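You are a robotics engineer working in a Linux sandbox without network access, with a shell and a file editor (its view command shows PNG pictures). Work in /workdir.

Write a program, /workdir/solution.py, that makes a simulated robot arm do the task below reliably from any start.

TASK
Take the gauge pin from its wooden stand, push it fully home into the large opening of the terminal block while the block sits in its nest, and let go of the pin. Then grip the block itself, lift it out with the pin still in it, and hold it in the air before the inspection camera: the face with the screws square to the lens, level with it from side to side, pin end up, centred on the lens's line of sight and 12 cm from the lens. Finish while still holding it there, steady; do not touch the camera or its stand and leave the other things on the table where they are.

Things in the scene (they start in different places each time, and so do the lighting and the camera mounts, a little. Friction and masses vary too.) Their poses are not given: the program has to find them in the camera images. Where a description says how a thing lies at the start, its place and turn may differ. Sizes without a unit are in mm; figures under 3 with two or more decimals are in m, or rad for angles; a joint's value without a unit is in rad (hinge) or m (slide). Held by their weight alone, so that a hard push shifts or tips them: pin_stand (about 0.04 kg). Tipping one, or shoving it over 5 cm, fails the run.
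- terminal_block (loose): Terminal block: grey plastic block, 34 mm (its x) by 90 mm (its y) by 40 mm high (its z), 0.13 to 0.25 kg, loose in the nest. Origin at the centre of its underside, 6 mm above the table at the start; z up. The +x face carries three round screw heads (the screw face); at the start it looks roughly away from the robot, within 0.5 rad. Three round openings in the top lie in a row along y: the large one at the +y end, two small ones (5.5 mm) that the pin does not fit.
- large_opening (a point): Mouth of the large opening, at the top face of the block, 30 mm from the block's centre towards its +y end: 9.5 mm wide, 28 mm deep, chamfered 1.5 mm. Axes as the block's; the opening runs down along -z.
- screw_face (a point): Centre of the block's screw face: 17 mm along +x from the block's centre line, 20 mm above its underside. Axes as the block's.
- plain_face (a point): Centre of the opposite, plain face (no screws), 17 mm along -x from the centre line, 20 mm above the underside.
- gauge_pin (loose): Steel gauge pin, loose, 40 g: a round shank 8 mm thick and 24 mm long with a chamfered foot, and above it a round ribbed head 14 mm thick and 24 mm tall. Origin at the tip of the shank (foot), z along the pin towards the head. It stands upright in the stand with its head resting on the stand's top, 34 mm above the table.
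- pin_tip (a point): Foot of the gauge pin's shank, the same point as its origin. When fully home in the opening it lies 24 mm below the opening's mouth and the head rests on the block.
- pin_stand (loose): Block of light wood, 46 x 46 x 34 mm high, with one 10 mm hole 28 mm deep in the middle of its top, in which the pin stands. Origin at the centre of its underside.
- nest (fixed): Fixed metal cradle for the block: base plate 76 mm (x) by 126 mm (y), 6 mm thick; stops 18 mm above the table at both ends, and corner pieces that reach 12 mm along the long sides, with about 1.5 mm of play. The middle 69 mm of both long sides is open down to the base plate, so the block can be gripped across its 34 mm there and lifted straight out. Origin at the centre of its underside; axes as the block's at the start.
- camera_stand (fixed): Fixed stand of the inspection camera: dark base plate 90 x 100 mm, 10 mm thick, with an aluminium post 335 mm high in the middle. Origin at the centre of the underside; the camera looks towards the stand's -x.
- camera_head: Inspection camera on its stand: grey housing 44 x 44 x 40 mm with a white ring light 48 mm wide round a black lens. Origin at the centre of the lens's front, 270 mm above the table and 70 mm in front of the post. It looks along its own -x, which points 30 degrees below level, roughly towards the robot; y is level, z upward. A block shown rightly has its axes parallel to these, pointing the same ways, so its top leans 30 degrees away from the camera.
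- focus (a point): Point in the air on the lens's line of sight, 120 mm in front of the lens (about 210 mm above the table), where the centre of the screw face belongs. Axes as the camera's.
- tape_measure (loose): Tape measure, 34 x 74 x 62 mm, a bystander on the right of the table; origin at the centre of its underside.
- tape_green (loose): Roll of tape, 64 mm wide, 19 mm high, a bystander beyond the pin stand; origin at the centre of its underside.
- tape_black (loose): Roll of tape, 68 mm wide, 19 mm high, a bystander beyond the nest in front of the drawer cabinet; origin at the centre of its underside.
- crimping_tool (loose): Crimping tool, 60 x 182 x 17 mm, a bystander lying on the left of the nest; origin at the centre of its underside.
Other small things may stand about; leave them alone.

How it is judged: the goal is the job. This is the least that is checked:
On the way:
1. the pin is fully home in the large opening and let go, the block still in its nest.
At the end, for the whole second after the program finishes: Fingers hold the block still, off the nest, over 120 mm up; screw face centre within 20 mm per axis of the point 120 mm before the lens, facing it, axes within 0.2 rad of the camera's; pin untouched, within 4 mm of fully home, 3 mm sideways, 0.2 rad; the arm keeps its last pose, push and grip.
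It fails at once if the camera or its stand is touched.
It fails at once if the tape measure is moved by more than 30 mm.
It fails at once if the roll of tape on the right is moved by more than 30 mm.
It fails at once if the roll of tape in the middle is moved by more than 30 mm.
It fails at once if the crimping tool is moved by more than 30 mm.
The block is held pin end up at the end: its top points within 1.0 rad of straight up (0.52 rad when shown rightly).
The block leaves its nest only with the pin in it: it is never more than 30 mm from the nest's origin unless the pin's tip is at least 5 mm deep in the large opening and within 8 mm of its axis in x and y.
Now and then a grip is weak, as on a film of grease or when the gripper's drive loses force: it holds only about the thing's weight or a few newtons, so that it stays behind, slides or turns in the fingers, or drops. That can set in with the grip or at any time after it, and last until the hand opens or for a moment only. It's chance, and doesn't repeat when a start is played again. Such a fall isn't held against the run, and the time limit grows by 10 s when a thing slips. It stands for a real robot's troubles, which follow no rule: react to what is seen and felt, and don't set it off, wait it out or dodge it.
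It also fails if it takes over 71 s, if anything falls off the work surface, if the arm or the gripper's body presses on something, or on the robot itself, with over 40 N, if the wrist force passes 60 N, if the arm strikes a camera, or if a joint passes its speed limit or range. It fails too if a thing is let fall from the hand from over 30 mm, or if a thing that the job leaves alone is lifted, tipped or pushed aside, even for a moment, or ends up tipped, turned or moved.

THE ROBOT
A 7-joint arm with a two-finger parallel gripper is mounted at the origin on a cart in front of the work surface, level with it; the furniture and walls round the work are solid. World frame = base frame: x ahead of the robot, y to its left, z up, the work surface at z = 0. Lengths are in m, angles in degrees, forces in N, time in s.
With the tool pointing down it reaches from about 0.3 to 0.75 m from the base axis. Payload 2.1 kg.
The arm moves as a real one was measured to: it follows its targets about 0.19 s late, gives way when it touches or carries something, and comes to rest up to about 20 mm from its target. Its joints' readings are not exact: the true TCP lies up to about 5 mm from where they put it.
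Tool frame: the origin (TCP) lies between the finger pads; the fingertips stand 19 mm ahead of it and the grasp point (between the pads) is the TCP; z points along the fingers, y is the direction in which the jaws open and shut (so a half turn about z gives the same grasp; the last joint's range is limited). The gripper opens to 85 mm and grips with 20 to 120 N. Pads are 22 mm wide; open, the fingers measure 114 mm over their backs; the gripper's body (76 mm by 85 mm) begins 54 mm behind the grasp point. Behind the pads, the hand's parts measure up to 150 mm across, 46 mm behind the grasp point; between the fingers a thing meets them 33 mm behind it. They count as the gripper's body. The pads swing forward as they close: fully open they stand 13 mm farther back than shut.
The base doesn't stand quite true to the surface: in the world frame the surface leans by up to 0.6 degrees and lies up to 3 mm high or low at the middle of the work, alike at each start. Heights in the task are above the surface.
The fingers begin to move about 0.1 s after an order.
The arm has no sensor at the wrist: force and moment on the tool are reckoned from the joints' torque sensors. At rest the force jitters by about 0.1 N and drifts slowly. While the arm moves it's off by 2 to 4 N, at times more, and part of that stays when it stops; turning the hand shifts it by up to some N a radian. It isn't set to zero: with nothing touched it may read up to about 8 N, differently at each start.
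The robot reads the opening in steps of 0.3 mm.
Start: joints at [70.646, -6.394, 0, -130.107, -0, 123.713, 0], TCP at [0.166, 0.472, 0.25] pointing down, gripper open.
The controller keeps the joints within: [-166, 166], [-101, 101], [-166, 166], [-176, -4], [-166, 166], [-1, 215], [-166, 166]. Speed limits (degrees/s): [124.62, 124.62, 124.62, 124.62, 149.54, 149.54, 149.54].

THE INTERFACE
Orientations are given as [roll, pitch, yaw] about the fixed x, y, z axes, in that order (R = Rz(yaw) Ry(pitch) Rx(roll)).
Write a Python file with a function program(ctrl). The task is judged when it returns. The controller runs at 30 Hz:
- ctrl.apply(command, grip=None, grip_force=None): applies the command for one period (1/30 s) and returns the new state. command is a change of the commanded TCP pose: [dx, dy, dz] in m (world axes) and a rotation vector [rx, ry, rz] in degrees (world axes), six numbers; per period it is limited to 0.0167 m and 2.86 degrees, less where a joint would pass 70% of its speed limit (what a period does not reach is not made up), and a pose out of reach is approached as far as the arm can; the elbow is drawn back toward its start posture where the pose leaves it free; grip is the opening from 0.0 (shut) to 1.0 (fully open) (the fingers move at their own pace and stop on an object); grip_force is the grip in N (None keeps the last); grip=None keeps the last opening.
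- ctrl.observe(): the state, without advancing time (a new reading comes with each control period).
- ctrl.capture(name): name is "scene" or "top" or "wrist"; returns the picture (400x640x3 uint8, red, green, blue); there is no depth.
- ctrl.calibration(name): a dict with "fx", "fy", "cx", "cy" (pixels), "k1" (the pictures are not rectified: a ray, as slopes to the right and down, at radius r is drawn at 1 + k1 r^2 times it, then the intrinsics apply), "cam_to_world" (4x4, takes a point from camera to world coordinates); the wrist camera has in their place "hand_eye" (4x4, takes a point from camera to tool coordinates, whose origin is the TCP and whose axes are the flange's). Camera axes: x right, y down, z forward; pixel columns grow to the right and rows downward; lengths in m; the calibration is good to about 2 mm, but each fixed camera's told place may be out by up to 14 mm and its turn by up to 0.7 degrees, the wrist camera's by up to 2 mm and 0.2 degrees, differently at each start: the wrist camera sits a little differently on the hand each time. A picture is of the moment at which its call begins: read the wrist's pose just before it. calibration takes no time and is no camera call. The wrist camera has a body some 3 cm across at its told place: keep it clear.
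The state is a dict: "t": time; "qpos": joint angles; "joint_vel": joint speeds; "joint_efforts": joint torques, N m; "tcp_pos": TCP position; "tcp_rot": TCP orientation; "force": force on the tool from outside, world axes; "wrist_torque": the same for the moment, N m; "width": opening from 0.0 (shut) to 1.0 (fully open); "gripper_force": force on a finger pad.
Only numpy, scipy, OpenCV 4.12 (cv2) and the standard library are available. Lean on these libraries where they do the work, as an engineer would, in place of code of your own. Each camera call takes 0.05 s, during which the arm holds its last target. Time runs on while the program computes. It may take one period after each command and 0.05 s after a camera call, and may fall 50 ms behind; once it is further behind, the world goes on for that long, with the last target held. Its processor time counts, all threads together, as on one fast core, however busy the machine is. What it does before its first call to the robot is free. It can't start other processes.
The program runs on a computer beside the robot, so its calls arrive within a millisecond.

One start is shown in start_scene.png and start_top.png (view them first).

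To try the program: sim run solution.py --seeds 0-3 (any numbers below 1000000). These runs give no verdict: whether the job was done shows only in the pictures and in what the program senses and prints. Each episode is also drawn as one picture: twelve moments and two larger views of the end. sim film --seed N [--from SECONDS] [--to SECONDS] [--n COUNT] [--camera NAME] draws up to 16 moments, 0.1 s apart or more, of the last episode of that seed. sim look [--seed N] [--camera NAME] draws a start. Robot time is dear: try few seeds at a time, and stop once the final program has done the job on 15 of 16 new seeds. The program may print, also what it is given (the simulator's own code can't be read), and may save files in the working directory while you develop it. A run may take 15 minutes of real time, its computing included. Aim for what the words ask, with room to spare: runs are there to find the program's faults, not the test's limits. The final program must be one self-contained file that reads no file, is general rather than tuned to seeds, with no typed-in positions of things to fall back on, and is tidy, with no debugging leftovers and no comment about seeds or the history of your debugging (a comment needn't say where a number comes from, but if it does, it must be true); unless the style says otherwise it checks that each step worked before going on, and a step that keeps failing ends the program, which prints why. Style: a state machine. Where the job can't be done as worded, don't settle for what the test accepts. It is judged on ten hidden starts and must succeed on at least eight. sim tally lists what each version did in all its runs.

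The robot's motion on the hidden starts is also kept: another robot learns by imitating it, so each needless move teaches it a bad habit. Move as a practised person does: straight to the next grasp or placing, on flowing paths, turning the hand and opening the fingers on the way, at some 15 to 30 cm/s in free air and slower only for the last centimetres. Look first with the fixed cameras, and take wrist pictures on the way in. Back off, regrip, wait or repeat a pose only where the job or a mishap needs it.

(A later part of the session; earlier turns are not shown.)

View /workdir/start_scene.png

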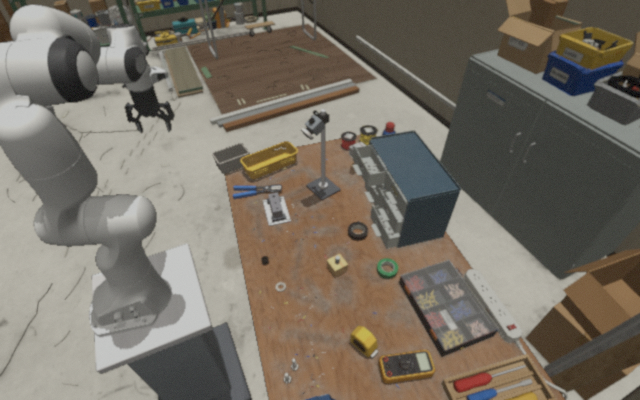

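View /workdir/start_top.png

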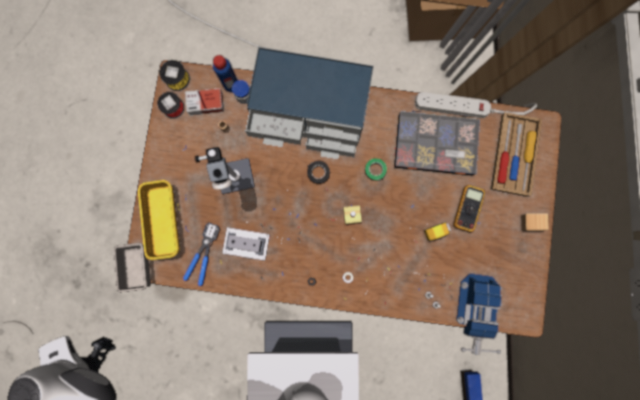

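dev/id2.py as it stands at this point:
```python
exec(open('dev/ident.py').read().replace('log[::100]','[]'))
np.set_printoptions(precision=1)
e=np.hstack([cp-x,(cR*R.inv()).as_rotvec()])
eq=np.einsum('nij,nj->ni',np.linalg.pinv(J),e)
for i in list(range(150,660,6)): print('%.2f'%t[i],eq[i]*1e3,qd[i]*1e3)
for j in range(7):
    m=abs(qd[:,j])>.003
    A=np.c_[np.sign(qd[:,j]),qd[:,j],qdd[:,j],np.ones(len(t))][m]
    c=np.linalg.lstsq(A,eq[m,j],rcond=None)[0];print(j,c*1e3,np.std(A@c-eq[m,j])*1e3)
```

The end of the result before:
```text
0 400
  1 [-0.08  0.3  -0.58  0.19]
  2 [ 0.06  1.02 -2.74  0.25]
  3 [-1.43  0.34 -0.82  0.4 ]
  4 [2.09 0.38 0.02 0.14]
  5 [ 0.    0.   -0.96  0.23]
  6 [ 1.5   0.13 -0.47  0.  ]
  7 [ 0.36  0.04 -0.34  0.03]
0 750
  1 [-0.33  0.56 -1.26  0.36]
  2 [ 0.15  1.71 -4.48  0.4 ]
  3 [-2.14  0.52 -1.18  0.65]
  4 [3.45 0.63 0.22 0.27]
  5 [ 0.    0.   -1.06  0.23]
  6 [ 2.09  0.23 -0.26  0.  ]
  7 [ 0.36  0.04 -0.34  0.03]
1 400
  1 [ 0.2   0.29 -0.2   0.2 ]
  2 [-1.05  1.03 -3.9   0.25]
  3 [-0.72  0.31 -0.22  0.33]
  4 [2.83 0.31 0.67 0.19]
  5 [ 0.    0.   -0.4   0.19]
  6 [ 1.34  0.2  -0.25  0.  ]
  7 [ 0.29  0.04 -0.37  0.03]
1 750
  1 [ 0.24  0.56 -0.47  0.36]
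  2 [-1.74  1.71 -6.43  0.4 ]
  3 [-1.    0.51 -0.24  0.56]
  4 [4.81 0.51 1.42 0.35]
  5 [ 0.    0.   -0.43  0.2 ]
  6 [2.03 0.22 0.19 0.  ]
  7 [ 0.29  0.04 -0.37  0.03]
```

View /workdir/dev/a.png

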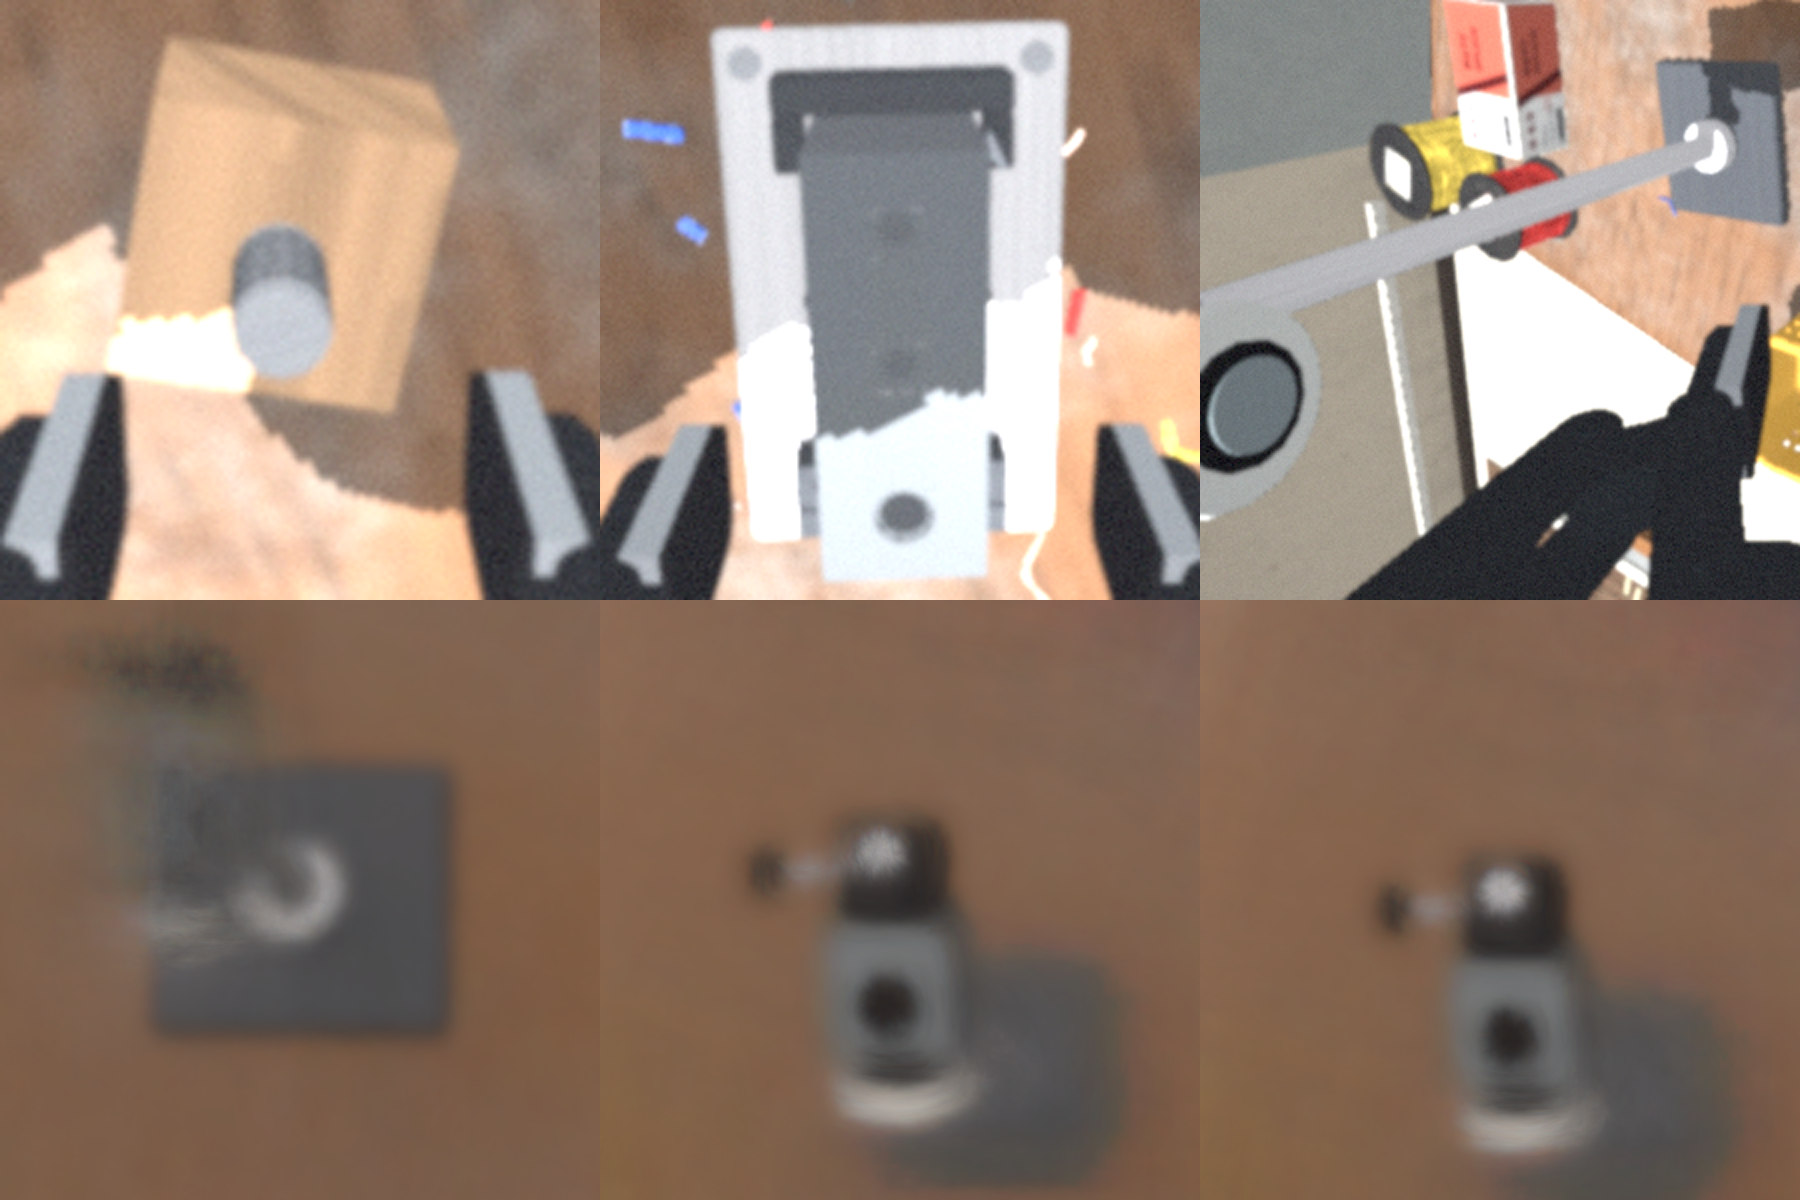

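```bash
cd /workdir; mkdir -p src; cat > src/a_geom.py <<'E'
"""Seat the gauge pin in the terminal block, then show the block to the inspection camera.

The top camera gives rough poses. Edge models fitted to wrist pictures refine them while
the arm moves, and follow what the fingers hold. `Job` is the state machine.
Units: m, rad, s, N. Poses are 4x4 matrices; a twist is (shift, rotation vector).
"""
import itertools

import cv2
import numpy as np
from numpy.linalg import inv, norm
from scipy.interpolate import BSpline
from scipy.spatial.distance import cdist
from scipy.spatial.transform import Rotation

# ---------------------------------------------------------------- geometry

UP = np.array([0.0, 0.0, 1.0])


def shift(x=0.0, y=0.0, z=0.0):
    pose = np.eye(4)
    pose[:3, 3] = x, y, z
    return pose


def turn(axes, angles):
    pose = np.eye(4)
    pose[:3, :3] = Rotation.from_euler(axes, angles).as_matrix()
    return pose


def carry(pose, points):
    return np.asarray(points) @ pose[:3, :3].T + pose[:3, 3]


def moved(pose, twist):
    """The pose shifted, and turned about its own origin, along its parent's axes."""
    result = pose.copy()
    result[:3, 3] += twist[:3]
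    result[:3, :3] = cv2.Rodrigues(np.asarray(twist[3:], float))[0] @ pose[:3, :3]
    return result


def twist_to(goal, pose):
    rotation = Rotation.from_matrix(goal[:3, :3] @ pose[:3, :3].T)
    return np.r_[goal[:3, 3] - pose[:3, 3], rotation.as_rotvec()]


def yaw_of(pose):
    return np.arctan2(pose[1, 0], pose[0, 0])


def unit(vectors):
    return vectors / np.maximum(norm(vectors, axis=-1, keepdims=True), 1e-12)


def ease(share):
    share = np.clip(share, 0, 1)
    return share * share * (3 - 2 * share)


def span(half, step):
    count = round(half / step)
    return np.arange(-count, count + 1) * step


def twist_grid(x=0, y=0, z=0, rx=0, ry=0, rz=0):
    return np.stack(np.meshgrid(x, y, z, rx, ry, rz), -1).reshape(-1, 6).astype(float)


# ---------------------------------------------------------------- the things

SHANK, PIN_LENGTH, HEAD_WIDTH = 0.024, 0.048, 0.014
BLOCK_WIDTH, BLOCK_HEIGHT, OPENING_Y = 0.034, 0.040, 0.030
PIN_IN_STAND = shift(z=0.034 - SHANK)
PIN_IN_BLOCK = shift(y=OPENING_Y, z=BLOCK_HEIGHT - SHANK)
BLOCK_IN_NEST = shift(z=0.006)
LENS_ON_POST = shift(x=-0.070, z=0.270) @ turn("y", -np.pi / 6)
BLOCK_SHOWN = LENS_ON_POST @ shift(x=-0.120 - BLOCK_WIDTH / 2, z=-BLOCK_HEIGHT / 2)


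def box(half_x, half_y, bottom, top):
    return np.array([[-half_x, -half_y, bottom], [half_x, half_y, top]])


def line(start, end, step=0.003):
    """Samples of a straight edge. An edge sample is a row (point, tangent)."""
    start, along = np.array(start), np.subtract(end, start)
    shares = np.linspace(0, 1, max(round(norm(along) / step), 2) + 1)[1:-1, None]
    return np.hstack([start + shares * along, np.tile(unit(along), (len(shares), 1))])


def circle(radius, z, count):
    angle = np.linspace(0, 2 * np.pi, count, endpoint=False)
    cos, sin = np.cos(angle), np.sin(angle)
    return np.c_[radius * cos, radius * sin, np.full(count, z), -sin, cos, np.zeros(count)]


def corners(half_x, half_y):
    return [(half_x, half_y), (-half_x, half_y), (-half_x, -half_y), (half_x, -half_y)]


def rectangle(half_x, half_y, z, step=0.003):
    ends = corners(half_x, half_y)
    return np.vstack([line((*ends[i - 1], z), (*ends[i], z), step) for i in range(4)])


def box_edges(half_x, half_y, height, step=0.003):
    return np.vstack([rectangle(half_x, half_y, z, step) for z in (0, height)]
                     + [line((*c, 0), (*c, height), step) for c in corners(half_x, half_y)])


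def placed(pose, edges):
    return np.hstack([carry(pose, edges[:, :3]), edges[:, 3:] @ pose[:3, :3].T])


def rod_outline(radius, bottom, top, step, eye):
    """Outline of a cylinder round the z axis as seen from the point `eye`."""
    parts = []
    for z, cap_seen in ((bottom, eye[2] < bottom), (top, eye[2] > top)):
        rim = circle(radius, z, round(3 * np.pi * radius / step))
        wall_seen = rim[:, :2] @ eye[:2] > radius ** 2
        parts.append(rim[wall_seen != cap_seen])
    side = radius * unit(np.array([-eye[1], eye[0]]))
    return np.vstack(parts + [line((*s, bottom), (*s, top), step) for s in (side, -side)])


class Shape:
    """A thing's look: sharp edges, cylinders about its z axis, and boxes that block sight."""

    def __init__(self, edges=(), rods=(), solids=()):
        self.edges, self.rods, self.solids = list(edges), rods, solids

    def outline(self, eye):
        return np.vstack(self.edges + [rod_outline(*rod, eye) for rod in self.rods])

    def at(self, pose, margin=0.001):
        return [(pose, solid + [[-margin], [margin]]) for solid in self.solids]


PIN = Shape(rods=[(0.004, 0.0005, SHANK, 0.002), (0.007, SHANK, PIN_LENGTH, 0.002)],
            solids=[box(0.0036, 0.0036, 0.004, SHANK), box(0.005, 0.005, SHANK, PIN_LENGTH)])
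STAND = Shape([box_edges(0.023, 0.023, 0.034)], [(0.007, 0.034, 0.058, 0.002)],
              [box(0.023, 0.023, 0, 0.034), box(0.005, 0.005, 0.034, 0.058)])
NEST = Shape([box_edges(0.038, 0.063, 0.006, 0.004)], solids=[box(0.038, 0.063, 0, 0.006)])
BLOCK = Shape([box_edges(0.017, 0.045, BLOCK_HEIGHT),
               placed(shift(y=OPENING_Y), circle(0.00475, BLOCK_HEIGHT - 0.0015, 24))],
              solids=[box(0.017, 0.045, 0, BLOCK_HEIGHT)])
POST = Shape([box_edges(0.045, 0.050, 0.010, 0.004),
              placed(LENS_ON_POST @ turn("y", np.pi / 2), circle(0.024, 0, 40))],
             [(0.007, 0.03, 0.26, 0.008)],
             [box(0.045, 0.050, 0, 0.010), box(0.005, 0.005, 0.010, 0.335)])
E
cat > src/b_vision.py <<'E'


# ---------------------------------------------------------------- vision

class View:
    """One picture with the pose and the optics of its camera."""

    def __init__(self, picture, calibration, tool=None, in_the_way=()):
        self.image = picture.astype(np.float32)
        self.tool, self.in_the_way = tool, list(in_the_way)
        self.pose = (np.array(calibration["cam_to_world"]) if tool is None
                     else tool @ calibration["hand_eye"])
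        self.eye = self.pose[:3, 3]
        self.focal = np.array([calibration["fx"], calibration["fy"]])
        self.centre = np.array([calibration["cx"], calibration["cy"]])
        self.k1 = calibration["k1"]

    def project(self, points):
        local = (points - self.eye) @ self.pose[:3, :3]
        slope = local[..., :2] / np.maximum(local[..., 2:], 1e-3)
        squared = np.minimum(slope[..., :1] ** 2 + slope[..., 1:] ** 2, 4)
        return slope * (1 + self.k1 * squared) * self.focal + self.centre

    def sample(self, pixels, image=None):
        return cv2.remap(self.image if image is None else image, pixels.astype(np.float32),
                         None, cv2.INTER_LINEAR, borderMode=cv2.BORDER_REPLICATE)

    def sees(self, points, solids=()):
        """Which points lie inside the picture with no solid before them."""
        pixels = self.project(points)
        seen = np.all((pixels > 4) & (pixels < np.array(self.image.shape[1::-1]) - 5), axis=1)
        for pose, bounds in [*solids, *self.in_the_way]:
            eye = (self.eye - pose[:3, 3]) @ pose[:3, :3]
            cuts = (bounds - eye)[:, None] / ((points - self.eye) @ pose[:3, :3] + 1e-12)
            enter, leave = cuts.min(0).max(1), cuts.max(0).min(1)
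            seen &= (enter > leave) | (enter > 1) | (leave < 0)
        return seen

    def edges_of(self, shape, pose, solids):
        edges = placed(pose, shape.outline(carry(inv(pose), self.eye)))
        return edges[self.sees(edges[:, :3], [*solids, *shape.at(pose, -0.0003)])]

    def normals(self, edges):
        along = unit(self.project(edges[:, :3] + 1e-4 * edges[:, 3:]) - self.project(edges[:, :3]))
        return along[:, ::-1] * [1, -1]

    def nearest_steps(self, pixels, normals, width):
        """Distance along each normal to the best colour step near by, and its strength (0-1)."""
        offsets = span(6, 0.5)
        across = pixels[:, None] + offsets[:, None] * normals[:, None]
        along = normals[:, None, ::-1] * [1, -1]
        profile = sum(self.sample(across + k * along) for k in (-1, 0, 1)) / 3
        step = norm(profile[:, 4:] - profile[:, :-4], axis=2)
        before, middle, after = step[:, :-2], step[:, 1:-1], step[:, 2:]
        strength = middle ** 2 / (middle ** 2 + 15 ** 2) * ((middle >= before) & (middle > after))
        place = offsets[3:-3] + 0.25 * (after - before) / np.maximum(2 * middle - before - after, 1e-3)
        best = np.arange(len(pixels)), (strength * np.exp(-0.5 * (place / width) ** 2)).argmax(1)
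        return place[best], strength[best]

    def best_twist(self, edges, origin, twists):
        """Index of the world twist that lays the edge samples best on the picture's steps."""
        edges = edges[::1 + len(edges) // 90]
        turns = Rotation.from_rotvec(twists[:, 3:]).as_matrix().transpose(0, 2, 1)
        pixels = self.project((edges[:, :3] - origin) @ turns + origin + twists[:, None, :3])
        across = 1.5 * self.normals(edges)
        squared = cv2.transform((self.sample(pixels + across) - self.sample(pixels - across)) ** 2,
                                np.ones((1, 3)))
        return (squared / (squared + 25 ** 2)).mean(1).argmax()


class Estimate:
    """A pose in some parent frame, with its covariance, updated by fitting edges."""

    def __init__(self, shape, pose, sigma):
        self.shape, self.pose = shape, pose
        self.covariance = np.diag(np.square(sigma)) + 1e-12 * np.eye(6)
        self.sightings = 0

    def loosen(self, sigma):
        self.covariance = self.covariance + np.diag(np.square(sigma))

    def fit(self, view, parent=np.eye(4), solids=(), tries=None, need=0.5):
        """Fit to a picture, from the best of the twists `tries` if they are given.

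        Returns the share of the visible edges that were found, or None if too few are in
        sight. The estimate changes only if that share reaches `need`.
        """
        axes = np.kron(np.eye(2), parent[:3, :3])
        prior, change = inv(self.covariance), np.zeros(6)
        world = parent @ self.pose
        edges = view.edges_of(self.shape, world, solids)
        if tries is not None and len(edges) >= 25:
            change = tries[view.best_twist(edges, world[:3, 3], tries @ axes.T)].copy()
            world = parent @ moved(self.pose, change)
            edges = view.edges_of(self.shape, world, solids)
        if len(edges) < 25:
            return None
        model = placed(inv(world), edges)
        for width in (3.0, 2.0, 1.5, 1.0, 1.0):
            world = parent @ moved(self.pose, change)
            edges = placed(world, model)
            points, normals = edges[:, :3], view.normals(edges)
            pixels = view.project(points)
            miss, strength = view.nearest_steps(pixels, normals, width)
            nudged = view.project(points[:, None] + 1e-5 * np.eye(3)) - pixels[:, None]
            pull = np.einsum("nij,nj->ni", nudged, normals) / 1e-5
            jacobian = np.hstack([pull, np.cross(points - world[:3, 3], pull)]) @ axes
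            weighted = jacobian.T * strength / (1 + (miss / width) ** 2) ** 2
            information = prior + weighted @ jacobian
            change += np.linalg.solve(information, weighted @ miss - prior @ change)
        support = np.mean((abs(miss) < 1.0) & (strength > 0.25))
        if support >= need:
            self.pose, self.covariance = moved(self.pose, change), inv(information)
            self.sightings += 1
        return support


class Plan:
    """Level maps of the arm's reach, drawn from a fixed camera, searched with patterns.

    A pattern is a list of (height, map, where high, where low, weight); the maps are "grey"
    (lack of the table's warm colour) and "light" (brightness against the table's).
    """

    STEP = 0.003

    def __init__(self, view):
        self.view, self.maps = view, {}
        self.x, self.y = np.meshgrid(np.arange(0.22, 0.88, self.STEP), span(0.48, self.STEP),
                                     indexing="ij")
        warmth, light = self.colours(0.0)
        self.table_warmth = np.percentile(warmth, 65)
        self.table_light = np.median(light[warmth > 0.7 * self.table_warmth])

    def colours(self, z):
        points = np.dstack([self.x, self.y, np.full_like(self.x, z)])
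        red, green, blue = cv2.split(self.view.sample(self.view.project(points)))
        return (red - blue) / (red + blue + 10), np.log(green + 10)

    def layer(self, z):
        if z not in self.maps:
            warmth, light = self.colours(z)
            self.maps[z] = {"grey": np.clip(1.25 - 1.4 * warmth / self.table_warmth, 0, 1),
                            "light": np.clip((light - self.table_light) / 0.6, -1, 1)}
        return self.maps[z]

    def find(self, pattern, size, yaws):
        """The best pose of a pattern on the table, and its score."""
        u, v = np.meshgrid(span(size, self.STEP), span(size, self.STEP), indexing="ij")
        scores = np.zeros((len(yaws), *self.x.shape), np.float32)
        for score, yaw in zip(scores, yaws):
            cos, sin = np.cos(yaw), np.sin(yaw)
            for z, name, high, low, weight in pattern(u * cos + v * sin, v * cos - u * sin):
                kernel = weight * (high / high.sum() - low / low.sum())
                score += cv2.filter2D(self.layer(z)[name], -1, kernel.astype(np.float32))
        k, i, j = np.unravel_index(scores.argmax(), scores.shape)
        return shift(self.x[i, j], self.y[i, j]) @ turn("z", yaws[k]), scores[k, i, j]


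def within(x, y, half_x, half_y):
    return (abs(x) < half_x) & (abs(y) < half_y)


def nest_pattern(x, y):
    plate = within(x, y, 0.038, 0.063)
    table = within(x, y, 0.050, 0.075) & ~plate
    return [(0.006, "grey", plate, table, 0.5),
            (0.006, "light", plate & ~within(x, y, 0.027, 0.055), table, 0.5)]


def stand_pattern(x, y):
    top, radius = within(x, y, 0.023, 0.023), np.hypot(x, y)
    table = within(x, y, 0.036, 0.036) & ~top
    return [(0.034, "light", top & (radius > 0.012), table, 0.6),
            (0.050, "grey", radius < 0.007, top & (radius > 0.012), 0.5)]


def post_pattern(x, y):
    plate, radius = within(x, y, 0.045, 0.050), np.hypot(x, y)
    table = within(x, y, 0.057, 0.062) & ~plate
    rim = plate & ~within(x, y, 0.025, 0.030)
    head = within(x + 0.030, y, 0.038, 0.020)
    beside_head = within(x + 0.030, y, 0.060, 0.038) & ~within(x + 0.030, y, 0.050, 0.027)
    return [(0.010, "grey", rim, table, 0.5), (0.010, "light", table, rim, 0.2),
            (0.305, "grey", head, beside_head, 0.4),
            (0.335, "light", radius < 0.006, (radius > 0.009) & (radius < 0.015), 0.15)]
E
cat > src/c_arm.py <<'E'


# ---------------------------------------------------------------- the arm

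PERIOD, LAG = 1 / 30, 0.19
FULL_OPENING, FINGERTIP, PAD_HALF = 0.085, 0.019, 0.011
CRUISE, TURN_RATE, ACCELERATION = 0.27, 1.1, 0.6
LINKS = [shift(x=a) @ turn("x", quarter * np.pi / 2) @ shift(z=d) for a, d, quarter in
         [(0, 0.333, 0), (0, 0, -1), (0, 0.316, 1), (0.0825, 0, 1), (-0.0825, 0.384, -1),
          (0, 0, 1), (0.088, 0, 1)]]
WRIST_TO_TCP = 0.2614
JOINT_RANGE = np.radians([[-166, -101, -166, -176, -166, -1, -166],
                          [166, 101, 166, -4, 166, 215, 166]])

# Balls (x, y, z, radius) that wrap the hand, in tool axes, and the camera on its post.
HAND_BALLS = np.array(
    [(0, 0, -z, 0.045) for z in np.arange(0.07, 0.21, 0.02)]
    + [(0, 0, -z, 0.050) for z in np.arange(0.22, 0.32, 0.02)]
    + [(0, y, -0.046, 0.032) for y in (-0.04, 0.04)]
    + [(x, 0, 0.018, 0.030) for x in (-0.03, 0.03)]
    + [(0.058, 0.038, -0.172, 0.028), (0.038, 0.058, -0.172, 0.028),
       (-0.082, 0, -0.123, 0.028), (-0.060, 0, -0.140, 0.025)])
POST_BALLS = np.array(
    [(0, 0, z, 0.012) for z in np.arange(0.02, 0.30, 0.02)]
    + [(0, 0, 0.315, 0.026), (0, 0.035, 0.315, 0.013)]
    + [(*carry(LENS_ON_POST, (0.005, y, z)), 0.009) for y, z in circle(0.018, 0, 10)[:, :2]]
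    + [(*carry(LENS_ON_POST, (x, y, z)), 0.019)
       for x in (0.028, 0.050) for y, z in corners(0.011, 0.011)])


def kinematics(joints):
    """The TCP's pose and Jacobian."""
    pose, frames = np.eye(4), []
    for link, cos, sin in zip(LINKS, np.cos(joints), np.sin(joints)):
        pose = pose @ link @ [[cos, -sin, 0, 0], [sin, cos, 0, 0], [0, 0, 1, 0], [0, 0, 0, 1]]
        frames.append(pose)
    pose = pose @ shift(z=WRIST_TO_TCP)
    axes, origins = np.array(frames)[:, :3, 2], np.array(frames)[:, :3, 3]
    return pose, np.vstack([np.cross(axes, pose[:3, 3] - origins).T, axes.T])


def joints_for(tool):
    """Joint angles that give a tool pose with the elbow upright, or None out of reach."""
    bearing = np.arctan2(tool[1, 3], tool[0, 3])
    last = (bearing - yaw_of(tool) + np.pi) % (2 * np.pi) - np.pi
    joints, free = np.array([bearing, 0.2, 0, -2.2, 0, 2.4, last]), [0, 1, 3, 4, 5, 6]
    for _ in range(20):
        pose, jacobian = kinematics(joints)
        error = twist_to(tool, pose)
        if norm(error) < 2e-3:
            return joints
        step = np.linalg.lstsq(jacobian[:, free], error, rcond=1e-3)[0]
        joints[free] += step * min(1, 0.4 / abs(step).max())
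    return None


def joint_margin(tool):
    joints = joints_for(tool)
    if joints is None:
        return -1.0
    return min((joints - JOINT_RANGE[0]).min(), (JOINT_RANGE[1] - joints).min())


def clearance(tool, post):
    """Least gap between the hand or the wrist and the inspection camera or its post."""
    wrist, axis = carry(tool, (0, 0, -WRIST_TO_TCP)), tool[:3, 2]
    inward = -unit(wrist * [1, 1, 0])
    hinge = wrist + 0.088 * unit(inward - axis * (inward @ axis))
    right = np.cross(UP, inward)
    forearm = [hinge + a * right + b * (inward + 0.5 * UP) for a in (0, 0.06) for b in (0, 0.08)]
    centres = np.vstack([carry(tool, HAND_BALLS[:, :3]), (wrist + hinge) / 2, *forearm])
    radii = np.r_[HAND_BALLS[:, 3], [0.062] * 5]
    return (cdist(centres, carry(post, POST_BALLS[:, :3])) - radii[:, None] - POST_BALLS[:, 3]).min()


def hand_solids(tool, opening):
    """Boxes round the parts of the gripper that the wrist camera cannot see through."""
    half, solids = opening / 2 - 0.001, [box(0.022, 0.08, -0.08, -0.032)]
    for finger in ([[-0.012, half, -0.03], [0.012, half + 0.012, FINGERTIP + 0.001]],
                   [[-0.015, half, -0.04], [0.015, half + 0.025, -0.004]],
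                   [[-0.021, half, -0.08], [0.021, half + 0.050, -0.022]]):
        solids += [np.sort(np.array(finger) * [1, side, 1], axis=0) for side in (1, -1)]
    return [(tool, solid) for solid in solids]


class Arm:
    """Makes the soft arm follow planned poses in spite of its joints' friction and sag."""

    TOOL_STIFFNESS = np.diag([400, 400, 400, 15, 15, 15])
    JOINT_STIFFNESS = np.diag([40, 30, 50, 25, 35, 25, 10])
    FRICTION = np.array([0.2, 1.2, 0.2, 0.9, 0.3, 0.7, 0.3])
    ERROR_CAP = np.array([0.003] * 3 + [0.015] * 3)

    def __init__(self, ctrl):
        self.ctrl = ctrl
        self.read(ctrl.observe())
        self.target = self.command = self.pose
        self.plans = [(self.time, self.pose)]
        self.friction, self.trim, self.error = np.zeros(7), np.zeros(6), np.zeros(6)
        self.grip, self.grip_force = FULL_OPENING, None

    def read(self, state):
        self.time, self.force = state["t"], np.array(state["force"])
        self.joints = np.radians(state["qpos"])
        self.pose = shift(*state["tcp_pos"]) @ turn("xyz", np.radians(state["tcp_rot"]))
        self.opening, self.pad_force = state["width"] * FULL_OPENING, state["gripper_force"]

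    def look(self, camera):
        self.read(self.ctrl.observe())
        picture, calibration = self.ctrl.capture(camera), self.ctrl.calibration(camera)
        if camera != "wrist":
            return View(picture, calibration)
        return View(picture, calibration, self.pose, hand_solids(self.pose, self.opening))

    def due(self):
        """The planned pose that the lagging arm should have reached by now."""
        then = self.time - LAG
        while len(self.plans) > 2 and self.plans[1][0] <= then:
            self.plans.pop(0)
        (early, first), (late, second) = self.plans[:2]
        share = np.clip((then - early) / max(late - early, 1e-6), 0, 1)
        return moved(first, share * twist_to(second, first))

    def tick(self, target=None, firmness=1.0):
        """One control period. Less `firmness` lets the arm yield to what it touches."""
        self.read(self.ctrl.observe())
        target = self.target if target is None else target
        self.plans.append((self.time, target))
        due = self.due()
        self.error = twist_to(due, self.pose)
        jacobian = kinematics(self.joints)[1]
        travel = np.linalg.pinv(jacobian) @ twist_to(target, self.target)
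        self.friction -= (self.FRICTION * np.sign(travel) - self.friction) * np.expm1(-abs(travel) / 0.002)
        speed = norm(target[:3, 3] - due[:3, 3]) / LAG
        gain = 6.0 * firmness / (1 + (speed / 0.1) ** 2)
        self.trim = self.trim + gain * PERIOD * np.clip(self.error, -self.ERROR_CAP, self.ERROR_CAP)
        stiffness = jacobian.T @ self.TOOL_STIFFNESS @ jacobian + self.JOINT_STIFFNESS
        offset = (jacobian @ np.linalg.solve(stiffness, self.friction) + self.trim
                  + 0.7 * np.clip(self.error, -3 * self.ERROR_CAP, 3 * self.ERROR_CAP))
        step = twist_to(moved(target, offset), self.command)
        step /= max(1, norm(step[:3]) / 0.015, norm(step[3:]) / 0.047)
        self.target, self.command = target, moved(self.command, step)
        self.read(self.ctrl.apply(np.r_[step[:3], np.degrees(step[3:])],
                                  grip=self.grip / FULL_OPENING, grip_force=self.grip_force))

    def relax(self, trim):
        """Stop pressing: stay where the arm is, with the trim it had before it touched."""
        self.target, self.trim = self.pose, trim
        self.plans = [(self.time, self.pose)]

    def work_fingers(self, opening, force=None):
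        """Drive the fingers until they arrive or stop on something."""
        self.grip, self.grip_force = opening, force
        openings = []
        while len(openings) < 60 and abs(self.opening - opening) > 0.001:
            self.tick(firmness=0.0)
            openings.append(self.opening)
            if len(openings) > 8 and np.ptp(openings[-4:]) < 0.0002:
                break


class Move:
    """A flowing move: straight up by `rise`, over, and straight down by `drop`.

    The path bows away from the inspection camera as far as needed. The last `creep` is
    taken at `creep_speed`. The goal may be corrected on the way.
    """

    def __init__(self, arm, goal, post, rise=0.0, drop=0.0, arch=0.02, creep=0.0, creep_speed=0.04):
        self.arm, self.start, self.goal, self.rise, self.drop = arm, arm.target, goal, rise, drop
        self.swing = self.swing_in_range()
        wanted = min(0.06, clearance(self.start, post), clearance(goal, post))
        gaps = {}
        for bow in np.arange(0, 0.25, 0.03):
            self.lay_path(arch, bow, post)
            gaps[bow] = min(clearance(self.pose_at(s), post) for s in np.linspace(0, self.length, 14))
            if gaps[bow] > wanted - 0.004:
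                break
        self.lay_path(arch, max(gaps, key=lambda bow: min(gaps[bow], wanted) - 0.05 * bow), post)
        self.time_path(creep, creep_speed)
        self.clock, self.left, self.last_time = 0.0, self.length, None
        self.correction = np.zeros((2, 6))

    def swing_in_range(self):
        """The hand's turn about the vertical, the way round that the last joint allows."""
        bearings = [np.arctan2(pose[1, 3], pose[0, 3]) for pose in (self.start, self.goal)]
        wrists = [(yaw_of(pose) - bearing + np.pi) % (2 * np.pi)
                  for pose, bearing in zip((self.start, self.goal), bearings)]
        return wrists[1] - wrists[0] + bearings[1] - bearings[0]

    def lay_path(self, arch, bow, post):
        start, end = self.start[:3, 3], self.goal[:3, 3]
        up = [start + h * UP for h in ((0, self.rise / 2, 1.5 * self.rise + arch) if self.rise else (0,))]
        down = [end + h * UP for h in ((1.5 * self.drop + arch, self.drop / 2, 0) if self.drop else (0,))]
        middle = (up[-1] + down[0]) / 2 - bow * post[:3, 0]
        nearest = min(0.38, norm(start[:2]), norm(end[:2]))
        middle[:2] *= max(1, nearest / norm(middle[:2]))
        guides = np.array([*up, middle, *down])
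        knots = np.r_[0, 0, np.linspace(0, 1, len(guides) - 1), 1, 1]
        self.points = BSpline(knots, guides, 2)(np.linspace(0, 1, 240))
        self.arcs = np.r_[0, np.cumsum(norm(np.diff(self.points, axis=0), axis=1) + 1e-7)]
        self.length = self.arcs[-1]
        self.tilt = twist_to(turn("z", -self.swing) @ self.goal, self.start) * [0, 0, 0, 1, 1, 1]

    def turned(self, arc):
        return ease((arc - self.rise) / max(0.9 * (self.length - self.rise - self.drop), 1e-5))

    def pose_at(self, arc):
        share = self.turned(arc)
        pose = moved(moved(self.start, share * self.tilt), [0, 0, 0, 0, 0, share * self.swing])
        pose[:3, 3] = [np.interp(arc, self.arcs, axis) for axis in self.points.T]
        return pose

    def time_path(self, creep, creep_speed):
        heading = unit(np.gradient(self.points, axis=0))
        bend = norm(np.gradient(heading, self.arcs, axis=0), axis=1)
        turning = np.gradient(self.turned(self.arcs), self.arcs) * np.hypot(self.swing, norm(self.tilt))
        speed = np.minimum.reduce([np.full_like(bend, CRUISE), np.sqrt(ACCELERATION / (bend + 1e-6)),
                                   TURN_RATE / (abs(turning) + 1e-6),
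                                   creep_speed + 2.5 * np.maximum(self.length - creep - self.arcs, 0)])
        speed[[0, -1]] = 0
        reserve = 2 * ACCELERATION * self.arcs
        squared = np.minimum.accumulate(speed ** 2 - reserve) + reserve
        squared = np.minimum.accumulate((squared + reserve)[::-1])[::-1] - reserve
        speed = np.sqrt(np.maximum(squared, 1e-12))
        self.times = np.r_[0, np.cumsum(2 * np.diff(self.arcs) / (speed[1:] + speed[:-1]))]

    @property
    def overtime(self):
        """Time since the lagging arm was due at the goal; negative on the way."""
        return self.clock - self.times[-1] - LAG

    def step(self, goal=None, pace=1.0, firmness=1.0):
        now = self.arm.ctrl.observe()["t"]
        elapsed = PERIOD if self.last_time is None else min(now - self.last_time, 3 * PERIOD)
        self.clock, self.last_time = self.clock + pace * elapsed, now
        arc = np.interp(self.clock, self.times, self.arcs)
        self.left = self.length - arc
        if goal is not None and arc >= self.rise:
            blend = -np.expm1(-elapsed / 0.1)
            self.correction[0] += blend * (twist_to(goal, self.goal) - self.correction[0])
            self.correction[1] += blend * (self.correction[0] - self.correction[1])
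        self.arm.tick(moved(self.pose_at(arc), self.correction[1]), firmness)
E
cat > src/d_job.py <<'E'


# ---------------------------------------------------------------- the job

def pin_grip(lean):
    """The tool in the pin's frame, leaning about the jaws' axis, fingertips clear of the seat."""
    below = 0.010 * np.cos(lean) + PAD_HALF * abs(np.sin(lean))
    return (shift(z=SHANK + 0.004 + below) @ turn("xy", (np.pi, lean))
            @ shift(z=0.010 - FINGERTIP))


def block_grip(side, lean):
    """The tool in the block's frame, jaws across its width, leaning away from the pin."""
    return (shift(y=0.003 + 0.03 * min(lean, 0), z=BLOCK_HEIGHT - 0.011) @ turn("x", lean)
            @ turn("xz", (np.pi, side * np.pi / 2)) @ shift(z=0.010 - FINGERTIP))


class Failure(Exception):
    pass


class Job:
    def __init__(self, ctrl):
        self.arm = Arm(ctrl)
        self.last_look = -1.0

    def run(self):
        state = self.survey
        while state:
            print(f"{self.arm.time:5.1f} s  {state.__name__}")
            state = state()

    def glance(self, interval=0.3):
        if self.arm.time - self.last_look < interval:
            return None
        self.last_look = self.arm.time
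        return self.arm.look("wrist")

    def track(self, thing, view, solids=()):
        if thing.sightings:
            thing.loosen([0.0007, 0.0007, 0.0003, 0.001, 0.001, 0.002])
            return thing.fit(view, solids=solids)
        frame = carry(thing.pose, [(*c, 0) for c in corners(0.04, 0.04)])
        if not view.sees(frame).all():
            return None
        before = thing.pose
        tries = twist_grid(span(0.036, 0.002), span(0.036, 0.002))
        support = thing.fit(view, solids=solids, tries=tries, need=0.6)
        if thing.sightings:
            for other in (self.nest, self.stand, self.post):
                if not other.sightings:
                    other.pose = shift(*(thing.pose - before)[:2, 3]) @ other.pose
        return support

    def track_block(self, view, solids=()):
        self.track(self.nest, view, [*solids, *BLOCK.at(self.block_pose(), 0.003)])
        if self.nest.sightings:
            self.block.loosen([0.0003, 0.0003, 0.0001, 0, 0, 0.002])
            self.block.fit(view, self.nest.pose, [*solids, *self.stops()], need=0.4)

    def stops(self):
        return [(self.nest.pose @ shift(y=y), box(0.026, 0.011, 0, 0.019)) for y in (-0.045, 0.045)]

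    def block_pose(self):
        return self.nest.pose @ self.block.pose

    def cost(self, tools, effort):
        gap = min(clearance(tool, self.post.pose) for tool in tools)
        return effort + 150 * max(0.03 - gap, 0) + 400 * max(0.015 - gap, 0)

    def choose(self, options):
        """options: {key: (tools, effort)}"""
        costs = {key: self.cost(*option) for key, option in options.items()}
        best, least = None, np.inf
        for key in sorted(costs, key=costs.get):
            if costs[key] >= least:
                break
            tools = options[key][0]
            cost = costs[key] + 30 * max(0.25 - min(joint_margin(tools[0]), joint_margin(tools[-1])), 0)
            if cost < least:
                best, least = key, cost
        return best

    def survey(self):
        view = self.arm.look("top")
        plan = Plan(view)
        found = []
        for name, shape, pattern, size, yaws in (
                ("nest", NEST, nest_pattern, 0.09, span(0.6, 0.1)),
                ("pin stand", STAND, stand_pattern, 0.051, np.arange(0, 1.5, 0.175)),
                ("camera stand", POST, post_pattern, 0.099, 0.25 + span(0.6, 0.075))):
            pose, score = plan.find(pattern, size, yaws)
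            if score < 0.45:
                raise Failure(f"the top camera does not show the {name}")
            thing = Estimate(shape, pose, [0.003, 0.003, 0, 0, 0, 0.05])
            thing.fit(view, need=0.4)
            found.append(Estimate(shape, thing.pose, [0.02, 0.02, 0.004, 0.007, 0.007, 0.05]))
        self.nest, self.stand, self.post = found
        self.block = Estimate(BLOCK, BLOCK_IN_NEST, [0.001, 0.001, 0.0001, 0, 0, 0.015])
        block, shown = self.block_pose(), self.post.pose @ BLOCK_SHOWN
        options = {}
        for side, lean in itertools.product((1, -1), (0, 0.15, 0.3, 0.45, -0.15, -0.3)):
            grip = block_grip(side, lean)
            options[side, lean] = ([block @ grip, shift(z=0.035) @ block @ grip, shown @ grip],
                                   3 * abs(lean) - 0.2 * side)
        key = self.choose(options)
        self.block_grip = block_grip(*key)
        options = {}
        for swing, lean in itertools.product(span(1.6, 0.4), span(0.3, 0.15)):
            spin = yaw_of(self.block_grip) + swing
            tool = block @ PIN_IN_BLOCK @ turn("z", spin) @ pin_grip(lean)
            options[spin, lean] = ([tool, shift(z=0.025) @ tool, shift(z=0.05) @ tool],
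                                   2 * abs(lean) + norm(twist_to(tool, block @ self.block_grip)[3:]))
        self.spin, self.lean = self.choose(options)
        print(key, self.spin, self.lean)
        return self.fetch_pin

    def fetch_pin(self):
        arm = self.arm
        place = self.stand.pose[:3, 3]
        bearing = np.arctan2(place[1], place[0])
        yaw = np.clip(yaw_of(self.block_pose()) + self.spin, bearing - 2.4, bearing + 2.4)

        def pin():
            return shift(*(self.stand.pose @ PIN_IN_STAND)[:3, 3]) @ turn("z", yaw)

        grip = pin_grip(self.lean)
        move = Move(arm, pin() @ grip, self.post.pose, drop=0.04, arch=0.06, creep=0.01)
        while move.overtime < 0:
            view = self.glance()
            if view:
                if move.left > 0.1:
                    self.track_block(view)
                self.track(self.stand, view)
            if move.left < 0.15:
                arm.grip = 0.04
            move.step(pin() @ grip)
        print('err', arm.error * 1e3)
        arm.work_fingers(0, 60)
        print('w', arm.opening, arm.pad_force)
        self.held = Estimate(PIN, inv(arm.pose) @ pin(), [0.0007, 0.002, 0.0005, 0.003, 0.01, 0])
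        return self.insert_pin

    def insert_pin(self):
        arm = self.arm

        def goal():
            return self.block_pose() @ PIN_IN_BLOCK @ shift(z=-0.008) @ turn("z", self.spin) @ inv(self.held.pose)

        move = Move(arm, goal(), self.post.pose, rise=0.03, drop=0.04, creep=0.036, creep_speed=0.03)
        base = None
        while move.overtime < 0.5:
            tip = (inv(self.block_pose() @ PIN_IN_BLOCK) @ arm.pose @ self.held.pose)[:3, 3]
            if tip[2] > SHANK + 0.003 or move.left > 0.06:
                base, trim = arm.force, arm.trim
                view = self.glance() if move.length - move.left > 0.04 else None
                if view:
                    self.held.fit(view, view.tool)
                    self.track_block(view, PIN.at(view.tool @ self.held.pose, 0.003))
            else:
                print('ins', (tip * 1e3).round(1), (arm.force - base).round(1))
                if (arm.force - base)[2] > (7 if tip[2] < 0.004 else 14):
                    break
            move.step(goal())
        arm.relax(trim)
        arm.look("wrist")
        arm.work_fingers(0.03)
        return self.grip_block

    def grip_block(self):
        arm = self.arm
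        arm.grip = 0.056
        move = Move(arm, self.block_pose() @ self.block_grip, self.post.pose, drop=0.015, arch=0.005, creep=0.005)
        while move.overtime < 0:
            view = self.glance()
            if view:
                self.track_block(view, PIN.at(self.block_pose() @ PIN_IN_BLOCK, 0.003))
            move.step(self.block_pose() @ self.block_grip)
        arm.work_fingers(0, 80)
        print('w', arm.opening, arm.pad_force)
        self.held = Estimate(BLOCK, inv(arm.pose) @ self.block_pose(), [0.001, 0.002, 0.001, 0.01, 0.01, 0.02])
        return self.show_block

    def show_block(self):
        arm = self.arm

        def goal():
            return self.post.pose @ BLOCK_SHOWN @ inv(self.held.pose)

        move = Move(arm, goal(), self.post.pose, rise=0.02)
        while move.overtime < 0.7:
            view = self.glance()
            if view:
                block = view.tool @ self.held.pose
                self.held.fit(view, view.tool, PIN.at(block @ PIN_IN_BLOCK, 0.003))
                self.track(self.post, view, BLOCK.at(block, 0.002))
            move.step(goal())
        print('err', arm.error * 1e3)
        arm.look("top"), arm.look("scene")


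def program(ctrl):
    try:
        Job(ctrl).run()
    except Failure as failure:
        print("Stopped:", failure)
E
cat > dev/tail.py <<'E'


# ======== development recorder (not part of the solution)
import pickle as _pk, traceback as _tb
_REC={'ticks':[],'pics':[],'fits':[]}
class _Ctrl:
    def __init__(s,c): s.c=c
    def observe(s): return s.c.observe()
    def calibration(s,n): return s.c.calibration(n)
    def apply(s,*a,**k): return s.c.apply(*a,**k)
    def capture(s,n):
        st=s.c.observe(); im=s.c.capture(n); _REC['pics'].append((n,st,im,s.c.calibration(n))); return im
_tick=Arm.tick
def _t(s,*a,**k):
    _tick(s,*a,**k); _REC['ticks'].append(dict(t=s.time,pose=s.pose,target=s.target,err=s.error,trim=s.trim,f=s.force,w=s.opening,pf=s.pad_force,q=s.joints))
Arm.tick=_t
_fit=Estimate.fit
_names={id(v):k for k,v in list(globals().items()) if isinstance(v,Shape)}
def _f(s,view,parent=np.eye(4),solids=(),tries=None,**k):
    p0,c0,n0=s.pose,s.covariance,s.sightings
    r=_fit(s,view,parent,solids,tries,**k)
    _REC['fits'].append(dict(pic=len(_REC['pics'])-1,name=_names.get(id(s.shape)),p0=p0,c0=c0,pose=s.pose,cov=s.covariance,parent=parent,solids=list(solids),sup=r,ok=s.sightings>n0,tries=tries is not None))
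    return r
Estimate.fit=_f
_program=program
def program(ctrl):
    key=int(abs(ctrl.calibration('top')['cam_to_world'][0][3])*1e6); print('key',key)
    try: _program(_Ctrl(ctrl))
    except Exception: print(_tb.format_exc())
    finally: _pk.dump(_REC,open(f'/workdir/dev/rec/{key}.pkl','wb'))
E
mkdir -p dev/rec; cat > dev/build.sh <<'E'
cd /workdir; cat src/*.py > solution.py; cat solution.py dev/tail.py > dev/run.py
E
cat > dev/show.py <<'E'
import sys,pickle; sys.path.insert(0,'/workdir')
import solution as S
from solution import *
np.set_printoptions(precision=1,suppress=True,linewidth=200)
def load(k): return pickle.load(open(f'/workdir/dev/rec/{k}.pkl','rb'))
def mkview(p):
    n,st,im,cal=p
    if n!='wrist': return View(im,cal)
    T=shift(*st['tcp_pos'])@turn('xyz',np.radians(st['tcp_rot']))
    return View(im,cal,T,hand_solids(T,st['width']*.085))
def desc(T): return np.r_[T[:3,3]*1e3,Rotation.from_matrix(T[:3,:3]).as_euler('xyz',degrees=True)]
if __name__=='__main__':
    R=load(sys.argv[1])
    if len(sys.argv)==2:
        for f in R['fits']:
            if f['sup'] is not None: print(f['pic'],'%.2f'%R['pics'][f['pic']][1]['t'],f['name'].ljust(6),'%.2f'%f['sup'],'ok' if f['ok'] else '--','T' if f['tries'] else ' ',desc(f['pose']),np.sqrt(np.diag(f['cov']))[:3]*1e3)
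    else:
        Z=float(sys.argv[2]); ims=[]
        for i in map(int,sys.argv[3:]):
            i%=len(R['pics']); v=mkview(R['pics'][i]); x0,y0=(0,0) if Z==1 else (320-320/Z,min(240-200/Z,400-400/Z))
            M=np.array([[Z,0,-x0*Z],[0,Z,-y0*Z]]); im=cv2.warpAffine(R['pics'][i][2][...,::-1].copy(),M,(640,400),flags=cv2.INTER_CUBIC)
            im=(255*(im/255)**.8).astype('u1')
            for f in R['fits']:
                if f['pic']==i and f['name']:
                    e=v.edges_of(getattr(S,f['name']),f['parent']@f['pose'],f['solids'])
                    for p in v.project(e[:,:3]): cv2.circle(im,tuple(((p-[x0,y0])*Z*8).astype(int)),5,(0,255,0) if f['ok'] else (0,0,255),-1,cv2.LINE_AA,3)
            cv2.putText(im,'%d t=%.1f'%(i,R['pics'][i][1]['t']),(5,18),0,.6,(255,255,0),2); ims.append(im)
        while len(ims)%3: ims.append(ims[0]*0)
        cv2.imwrite('/workdir/dev/a.png',np.vstack([np.hstack(ims[i:i+3]) for i in range(0,len(ims),3)]))
E
sh dev/build.sh; sim run dev/run.py --seeds 0; python3 dev/show.py 440414
```

```text
seed 0: ran (15.29 s, 0.61 s of it while the program computed)
  peaks (forces smoothed over 0.04 s; joint_speed as a share of its limit): {'wrist_N': 8.26, 'joint_speed': 0.38}
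  printed:
    key 440414
      0.0 s  survey
    (1, 0) 1.5707963267948963 0.0
      0.0 s  fetch_pin
    err [-0.96396893 -1.10683236  1.61160464 -5.2241537   3.94655899 -5.03959122]
    w 0.011684016393442622 58.67542326450348
      5.6 s  insert_pin
    ins [-0.4  0.3 24.9] [-0.  -0.5  0.3]
    ins [-0.4  0.3 24.3] [-0.5 -0.1  0.4]
    ins [-0.3  0.3 23.8] [-0.5 -0.5  0.6]
    ins [-0.2  0.3 23.5] [-0.3 -0.2  0.7]
    ins [-0.1  0.3 23.1] [-0.1 -0.2  0.8]
    ins [ 0.   0.4 22.6] [-0.1 -0.   0.7]
    ins [ 0.1  0.4 22. ] [-0.2  0.   0.9]
    ins [ 0.1  0.4 21.3] [-0.1 -0.5  0.6]
    ins [ 0.1  0.3 20.4] [-0.4 -0.4  0.5]
    ins [ 0.   0.3 19.4] [-0.7 -0.4  0.6]
    ins [-0.1  0.2 18.2] [-0.6 -0.2  0.9]
    ins [-0.2  0.1 16.9] [-0.1  0.1  0.6]
    ins [-0.2  0.  15.5] [ 0.1 -0.   0.3]
    ins [-0.3  0.  14. ] [0.1 0.1 0.4]
    ins [-0.3 -0.  12.6] [-0.2  0.3  0.3]
    ins [-0.4 -0.  11.1] [-0.1  0.3  0.3]
    ins [-0.4 -0.1  9.7] [-0.3  0.2  0.1]
    ins [-0.5 -0.1  8.3] [-0.4  0.1  0.2]
    ins [-0.6 -0.2  7.1] [-0.7 -0.3  0.2]
    ins [-0.6 -0.2  6. ] [-0.7 -0.4  0.5]
    ins [-0.6 -0.2  5. ] [-0.9 -0.8  0.2]
    ins [-0.7 -0.2  4.1] [-1.2 -0.9  0.1]
    ins [-0.6 -0.2  3.4] [-1.2 -0.7 -0. ]
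    ins [-0.6 -0.2  2.8] [-1.3 -0.7  0.2]
    ins [-0.6 -0.2  2.2] [-3.7 -0.8  9.7]
      9.4 s  grip_block
    w 0.032355737704918036 83.50260972976685
     11.0 s  show_block
    err [-1.39986815  0.01403118  1.27738706 -2.72210741 -1.32384317  5.0299686 ]
seed 0 drawn, picture: /workdir/pics/film_14_0.png
1 run
0 0.00 NEST   1.00 ok   [526.6  77.7   0.    0.   -0.  -28.3] [0.3 0.4 0. ]
0 0.00 STAND  0.82 ok   [ 509.  -246.8   -0.    -0.     0.    47.9] [0.4 0.4 0. ]
0 0.00 POST   0.66 ok   [717.1 292.9   0.    0.    0.   11.2] [0.4 0.4 0. ]
7 2.27 NEST   0.60 -- T [526.6  77.7   0.    0.   -0.  -28.3] [20. 20.  4.]
8 2.58 NEST   0.71 ok T [528.7  79.9  -0.5   0.1  -0.1 -27.1] [1.2 0.3 2.4]
8 2.58 BLOCK  0.88 ok   [-0.1 -0.4  6.   0.  -0.   0.1] [0.2 0.3 0.1]
9 2.90 NEST   0.83 ok   [526.2  80.4  -0.2   0.2  -0.1 -27. ] [0.5 0.4 1.3]
9 2.90 BLOCK  0.78 ok   [-0.3 -0.6  6.   0.  -0.  -0.1] [0.2 0.4 0.2]
10 3.22 NEST   0.75 ok   [523.6  79.9   0.4   0.2  -0.  -27.1] [0.4 0.5 1.1]
11 3.53 STAND  0.90 ok T [ 509.8 -248.     4.    -0.2    0.5   50.8] [0.3 0.3 1. ]
12 3.85 STAND  0.90 ok   [ 507.6 -249.1    3.1   -0.3    0.5   50.8] [0.2 0.2 0.8]
13 4.17 STAND  0.90 ok   [ 506.2 -249.4    2.3   -0.4    0.4   50.9] [0.2 0.2 0.6]
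14 4.48 STAND  0.85 ok   [ 506.3 -248.5    1.9   -0.4    0.3   51. ] [0.2 0.2 0.4]
15 4.80 STAND  0.83 ok   [ 506.3 -247.9    1.9   -0.4    0.3   51.1] [0.2 0.2 0.5]
16 5.12 STAND  0.85 ok   [ 506.5 -247.7    1.9   -0.4    0.4   51.1] [0.1 0.2 0.5]
17 6.07 PIN    0.56 ok   [   0.1   -0.6   43.3 -179.9   -0.3    0.1] [0.5 0.2 0.5]
18 6.38 PIN    0.59 ok   [  -0.1   -0.6   43.3 -179.9   -0.3    0.1] [0.4 0.1 0.5]
19 6.70 PIN    0.47 --   [  -0.1   -0.6   43.3 -179.9   -0.3    0.1] [0.4 0.1 0.5]
20 7.02 PIN    0.53 ok   [   0.    -0.6   43.3 -179.9   -0.3    0.1] [0.3 0.1 0.5]
21 7.33 PIN    0.50 ok   [   0.1   -0.6   43.4 -179.9   -0.3    0.1] [0.3 0.1 0.5]
21 7.33 NEST   0.62 ok   [523.   78.1   0.    0.3  -0.1 -26.9] [0.3 0.4 0.9]
21 7.33 BLOCK  0.82 ok   [ 0.  -1.4  6.   0.  -0.   0. ] [0.3 0.3 0.3]
22 7.65 PIN    0.50 ok   [   0.1   -0.6   43.4 -179.9   -0.2    0.1] [0.3 0.1 0.5]
22 7.65 NEST   0.97 ok   [523.6  76.7   0.    0.3  -0.1 -26.7] [0.1 0.1 0.5]
22 7.65 BLOCK  0.65 ok   [-0.2 -1.1  5.9  0.  -0.  -0.2] [0.1 0.3 0.3]
23 7.97 PIN    0.59 ok   [   0.1   -0.6   43.4 -179.9   -0.3    0.1] [0.3 0.1 0.5]
23 7.97 NEST   0.99 ok   [523.9  77.1   0.1   0.3  -0.1 -26.6] [0.1 0.1 0.4]
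23 7.97 BLOCK  0.94 ok   [-0.3 -1.3  5.9 -0.  -0.  -0.2] [0.1 0.1 0.3]
24 8.28 PIN    0.53 ok   [   0.1   -0.6   43.4 -179.9   -0.2    0.1] [0.3 0.1 0.5]
24 8.28 NEST   1.00 ok   [523.7  77.6   0.1   0.2  -0.1 -26.5] [0.1 0.1 0.3]
24 8.28 BLOCK  0.95 ok   [-0.4 -1.3  6.  -0.  -0.  -0.1] [0.1 0.1 0.3]
26 9.45 NEST   1.00 ok   [523.2  78.    0.    0.2  -0.1 -26.5] [0.1 0.1 0.3]
26 9.45 BLOCK  0.88 ok   [-0.3 -1.6  6.1 -0.  -0.  -0.1] [0.1 0.1 0.3]
27 9.77 NEST   0.99 ok   [523.2  78.    0.    0.2  -0.1 -26.5] [0.1 0.1 0.3]
27 9.77 BLOCK  0.89 ok   [-0.3 -1.8  6.2  0.  -0.  -0. ] [0.1 0.1 0.3]
28 10.08 NEST   0.96 ok   [522.7  78.4  -0.1   0.3  -0.1 -26.5] [0.1 0.1 0.3]
28 10.08 BLOCK  0.71 ok   [-0.4 -1.7  6.2  0.  -0.  -0.1] [0.1 0.3 0.3]
29 10.40 NEST   0.92 ok   [522.4  78.8  -0.1   0.3  -0.1 -26.5] [0.1 0.1 0.3]
29 10.40 BLOCK  0.61 ok   [-0.3 -1.6  6.3 -0.  -0.  -0.1] [0.1 0.3 0.3]
30 10.98 BLOCK  0.44 --   [ -2.5  -2.2  36.7 179.8  -0.4  90.2] [1. 2. 1.]
31 11.30 BLOCK  0.35 --   [ -2.5  -2.2  36.7 179.8  -0.4  90.2] [1. 2. 1.]
32 11.62 BLOCK  0.31 --   [ -2.5  -2.2  36.7 179.8  -0.4  90.2] [1. 2. 1.]
33 11.93 BLOCK  0.87 ok   [ -0.2  -1.1  36.4 179.7  -0.2  89.3] [0.2 0.3 0.5]
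34 12.25 BLOCK  0.97 ok   [ -0.3  -1.   36.1 179.7  -0.2  89.4] [0.1 0.3 0.4]
35 12.57 BLOCK  0.90 ok   [ -0.3  -0.9  35.9 179.7  -0.1  89.5] [0.1 0.2 0.4]
35 12.57 POST   0.70 ok T [706.2 300.9   3.6  -0.4  -0.3  12.8] [1.1 0.7 1.1]
36 12.88 BLOCK  0.97 ok   [ -0.3  -0.9  35.9 179.8  -0.1  89.5] [0.1 0.2 0.3]
36 12.88 POST   0.61 ok   [707.6 301.4   3.2  -0.4  -0.2  12.8] [0.6 0.3 0.5]
37 13.20 BLOCK  0.97 ok   [ -0.3  -0.9  35.8 179.8  -0.1  89.6] [0.1 0.2 0.3]
37 13.20 POST   0.68 ok   [708.6 301.6   3.2  -0.5   0.1  13. ] [0.4 0.2 0.4]
38 13.52 BLOCK  0.95 ok   [ -0.3  -0.8  35.8 179.8  -0.1  89.6] [0.1 0.2 0.3]
38 13.52 POST   0.68 ok   [709.1 301.8   2.9  -0.5   0.2  13. ] [0.4 0.2 0.4]
```

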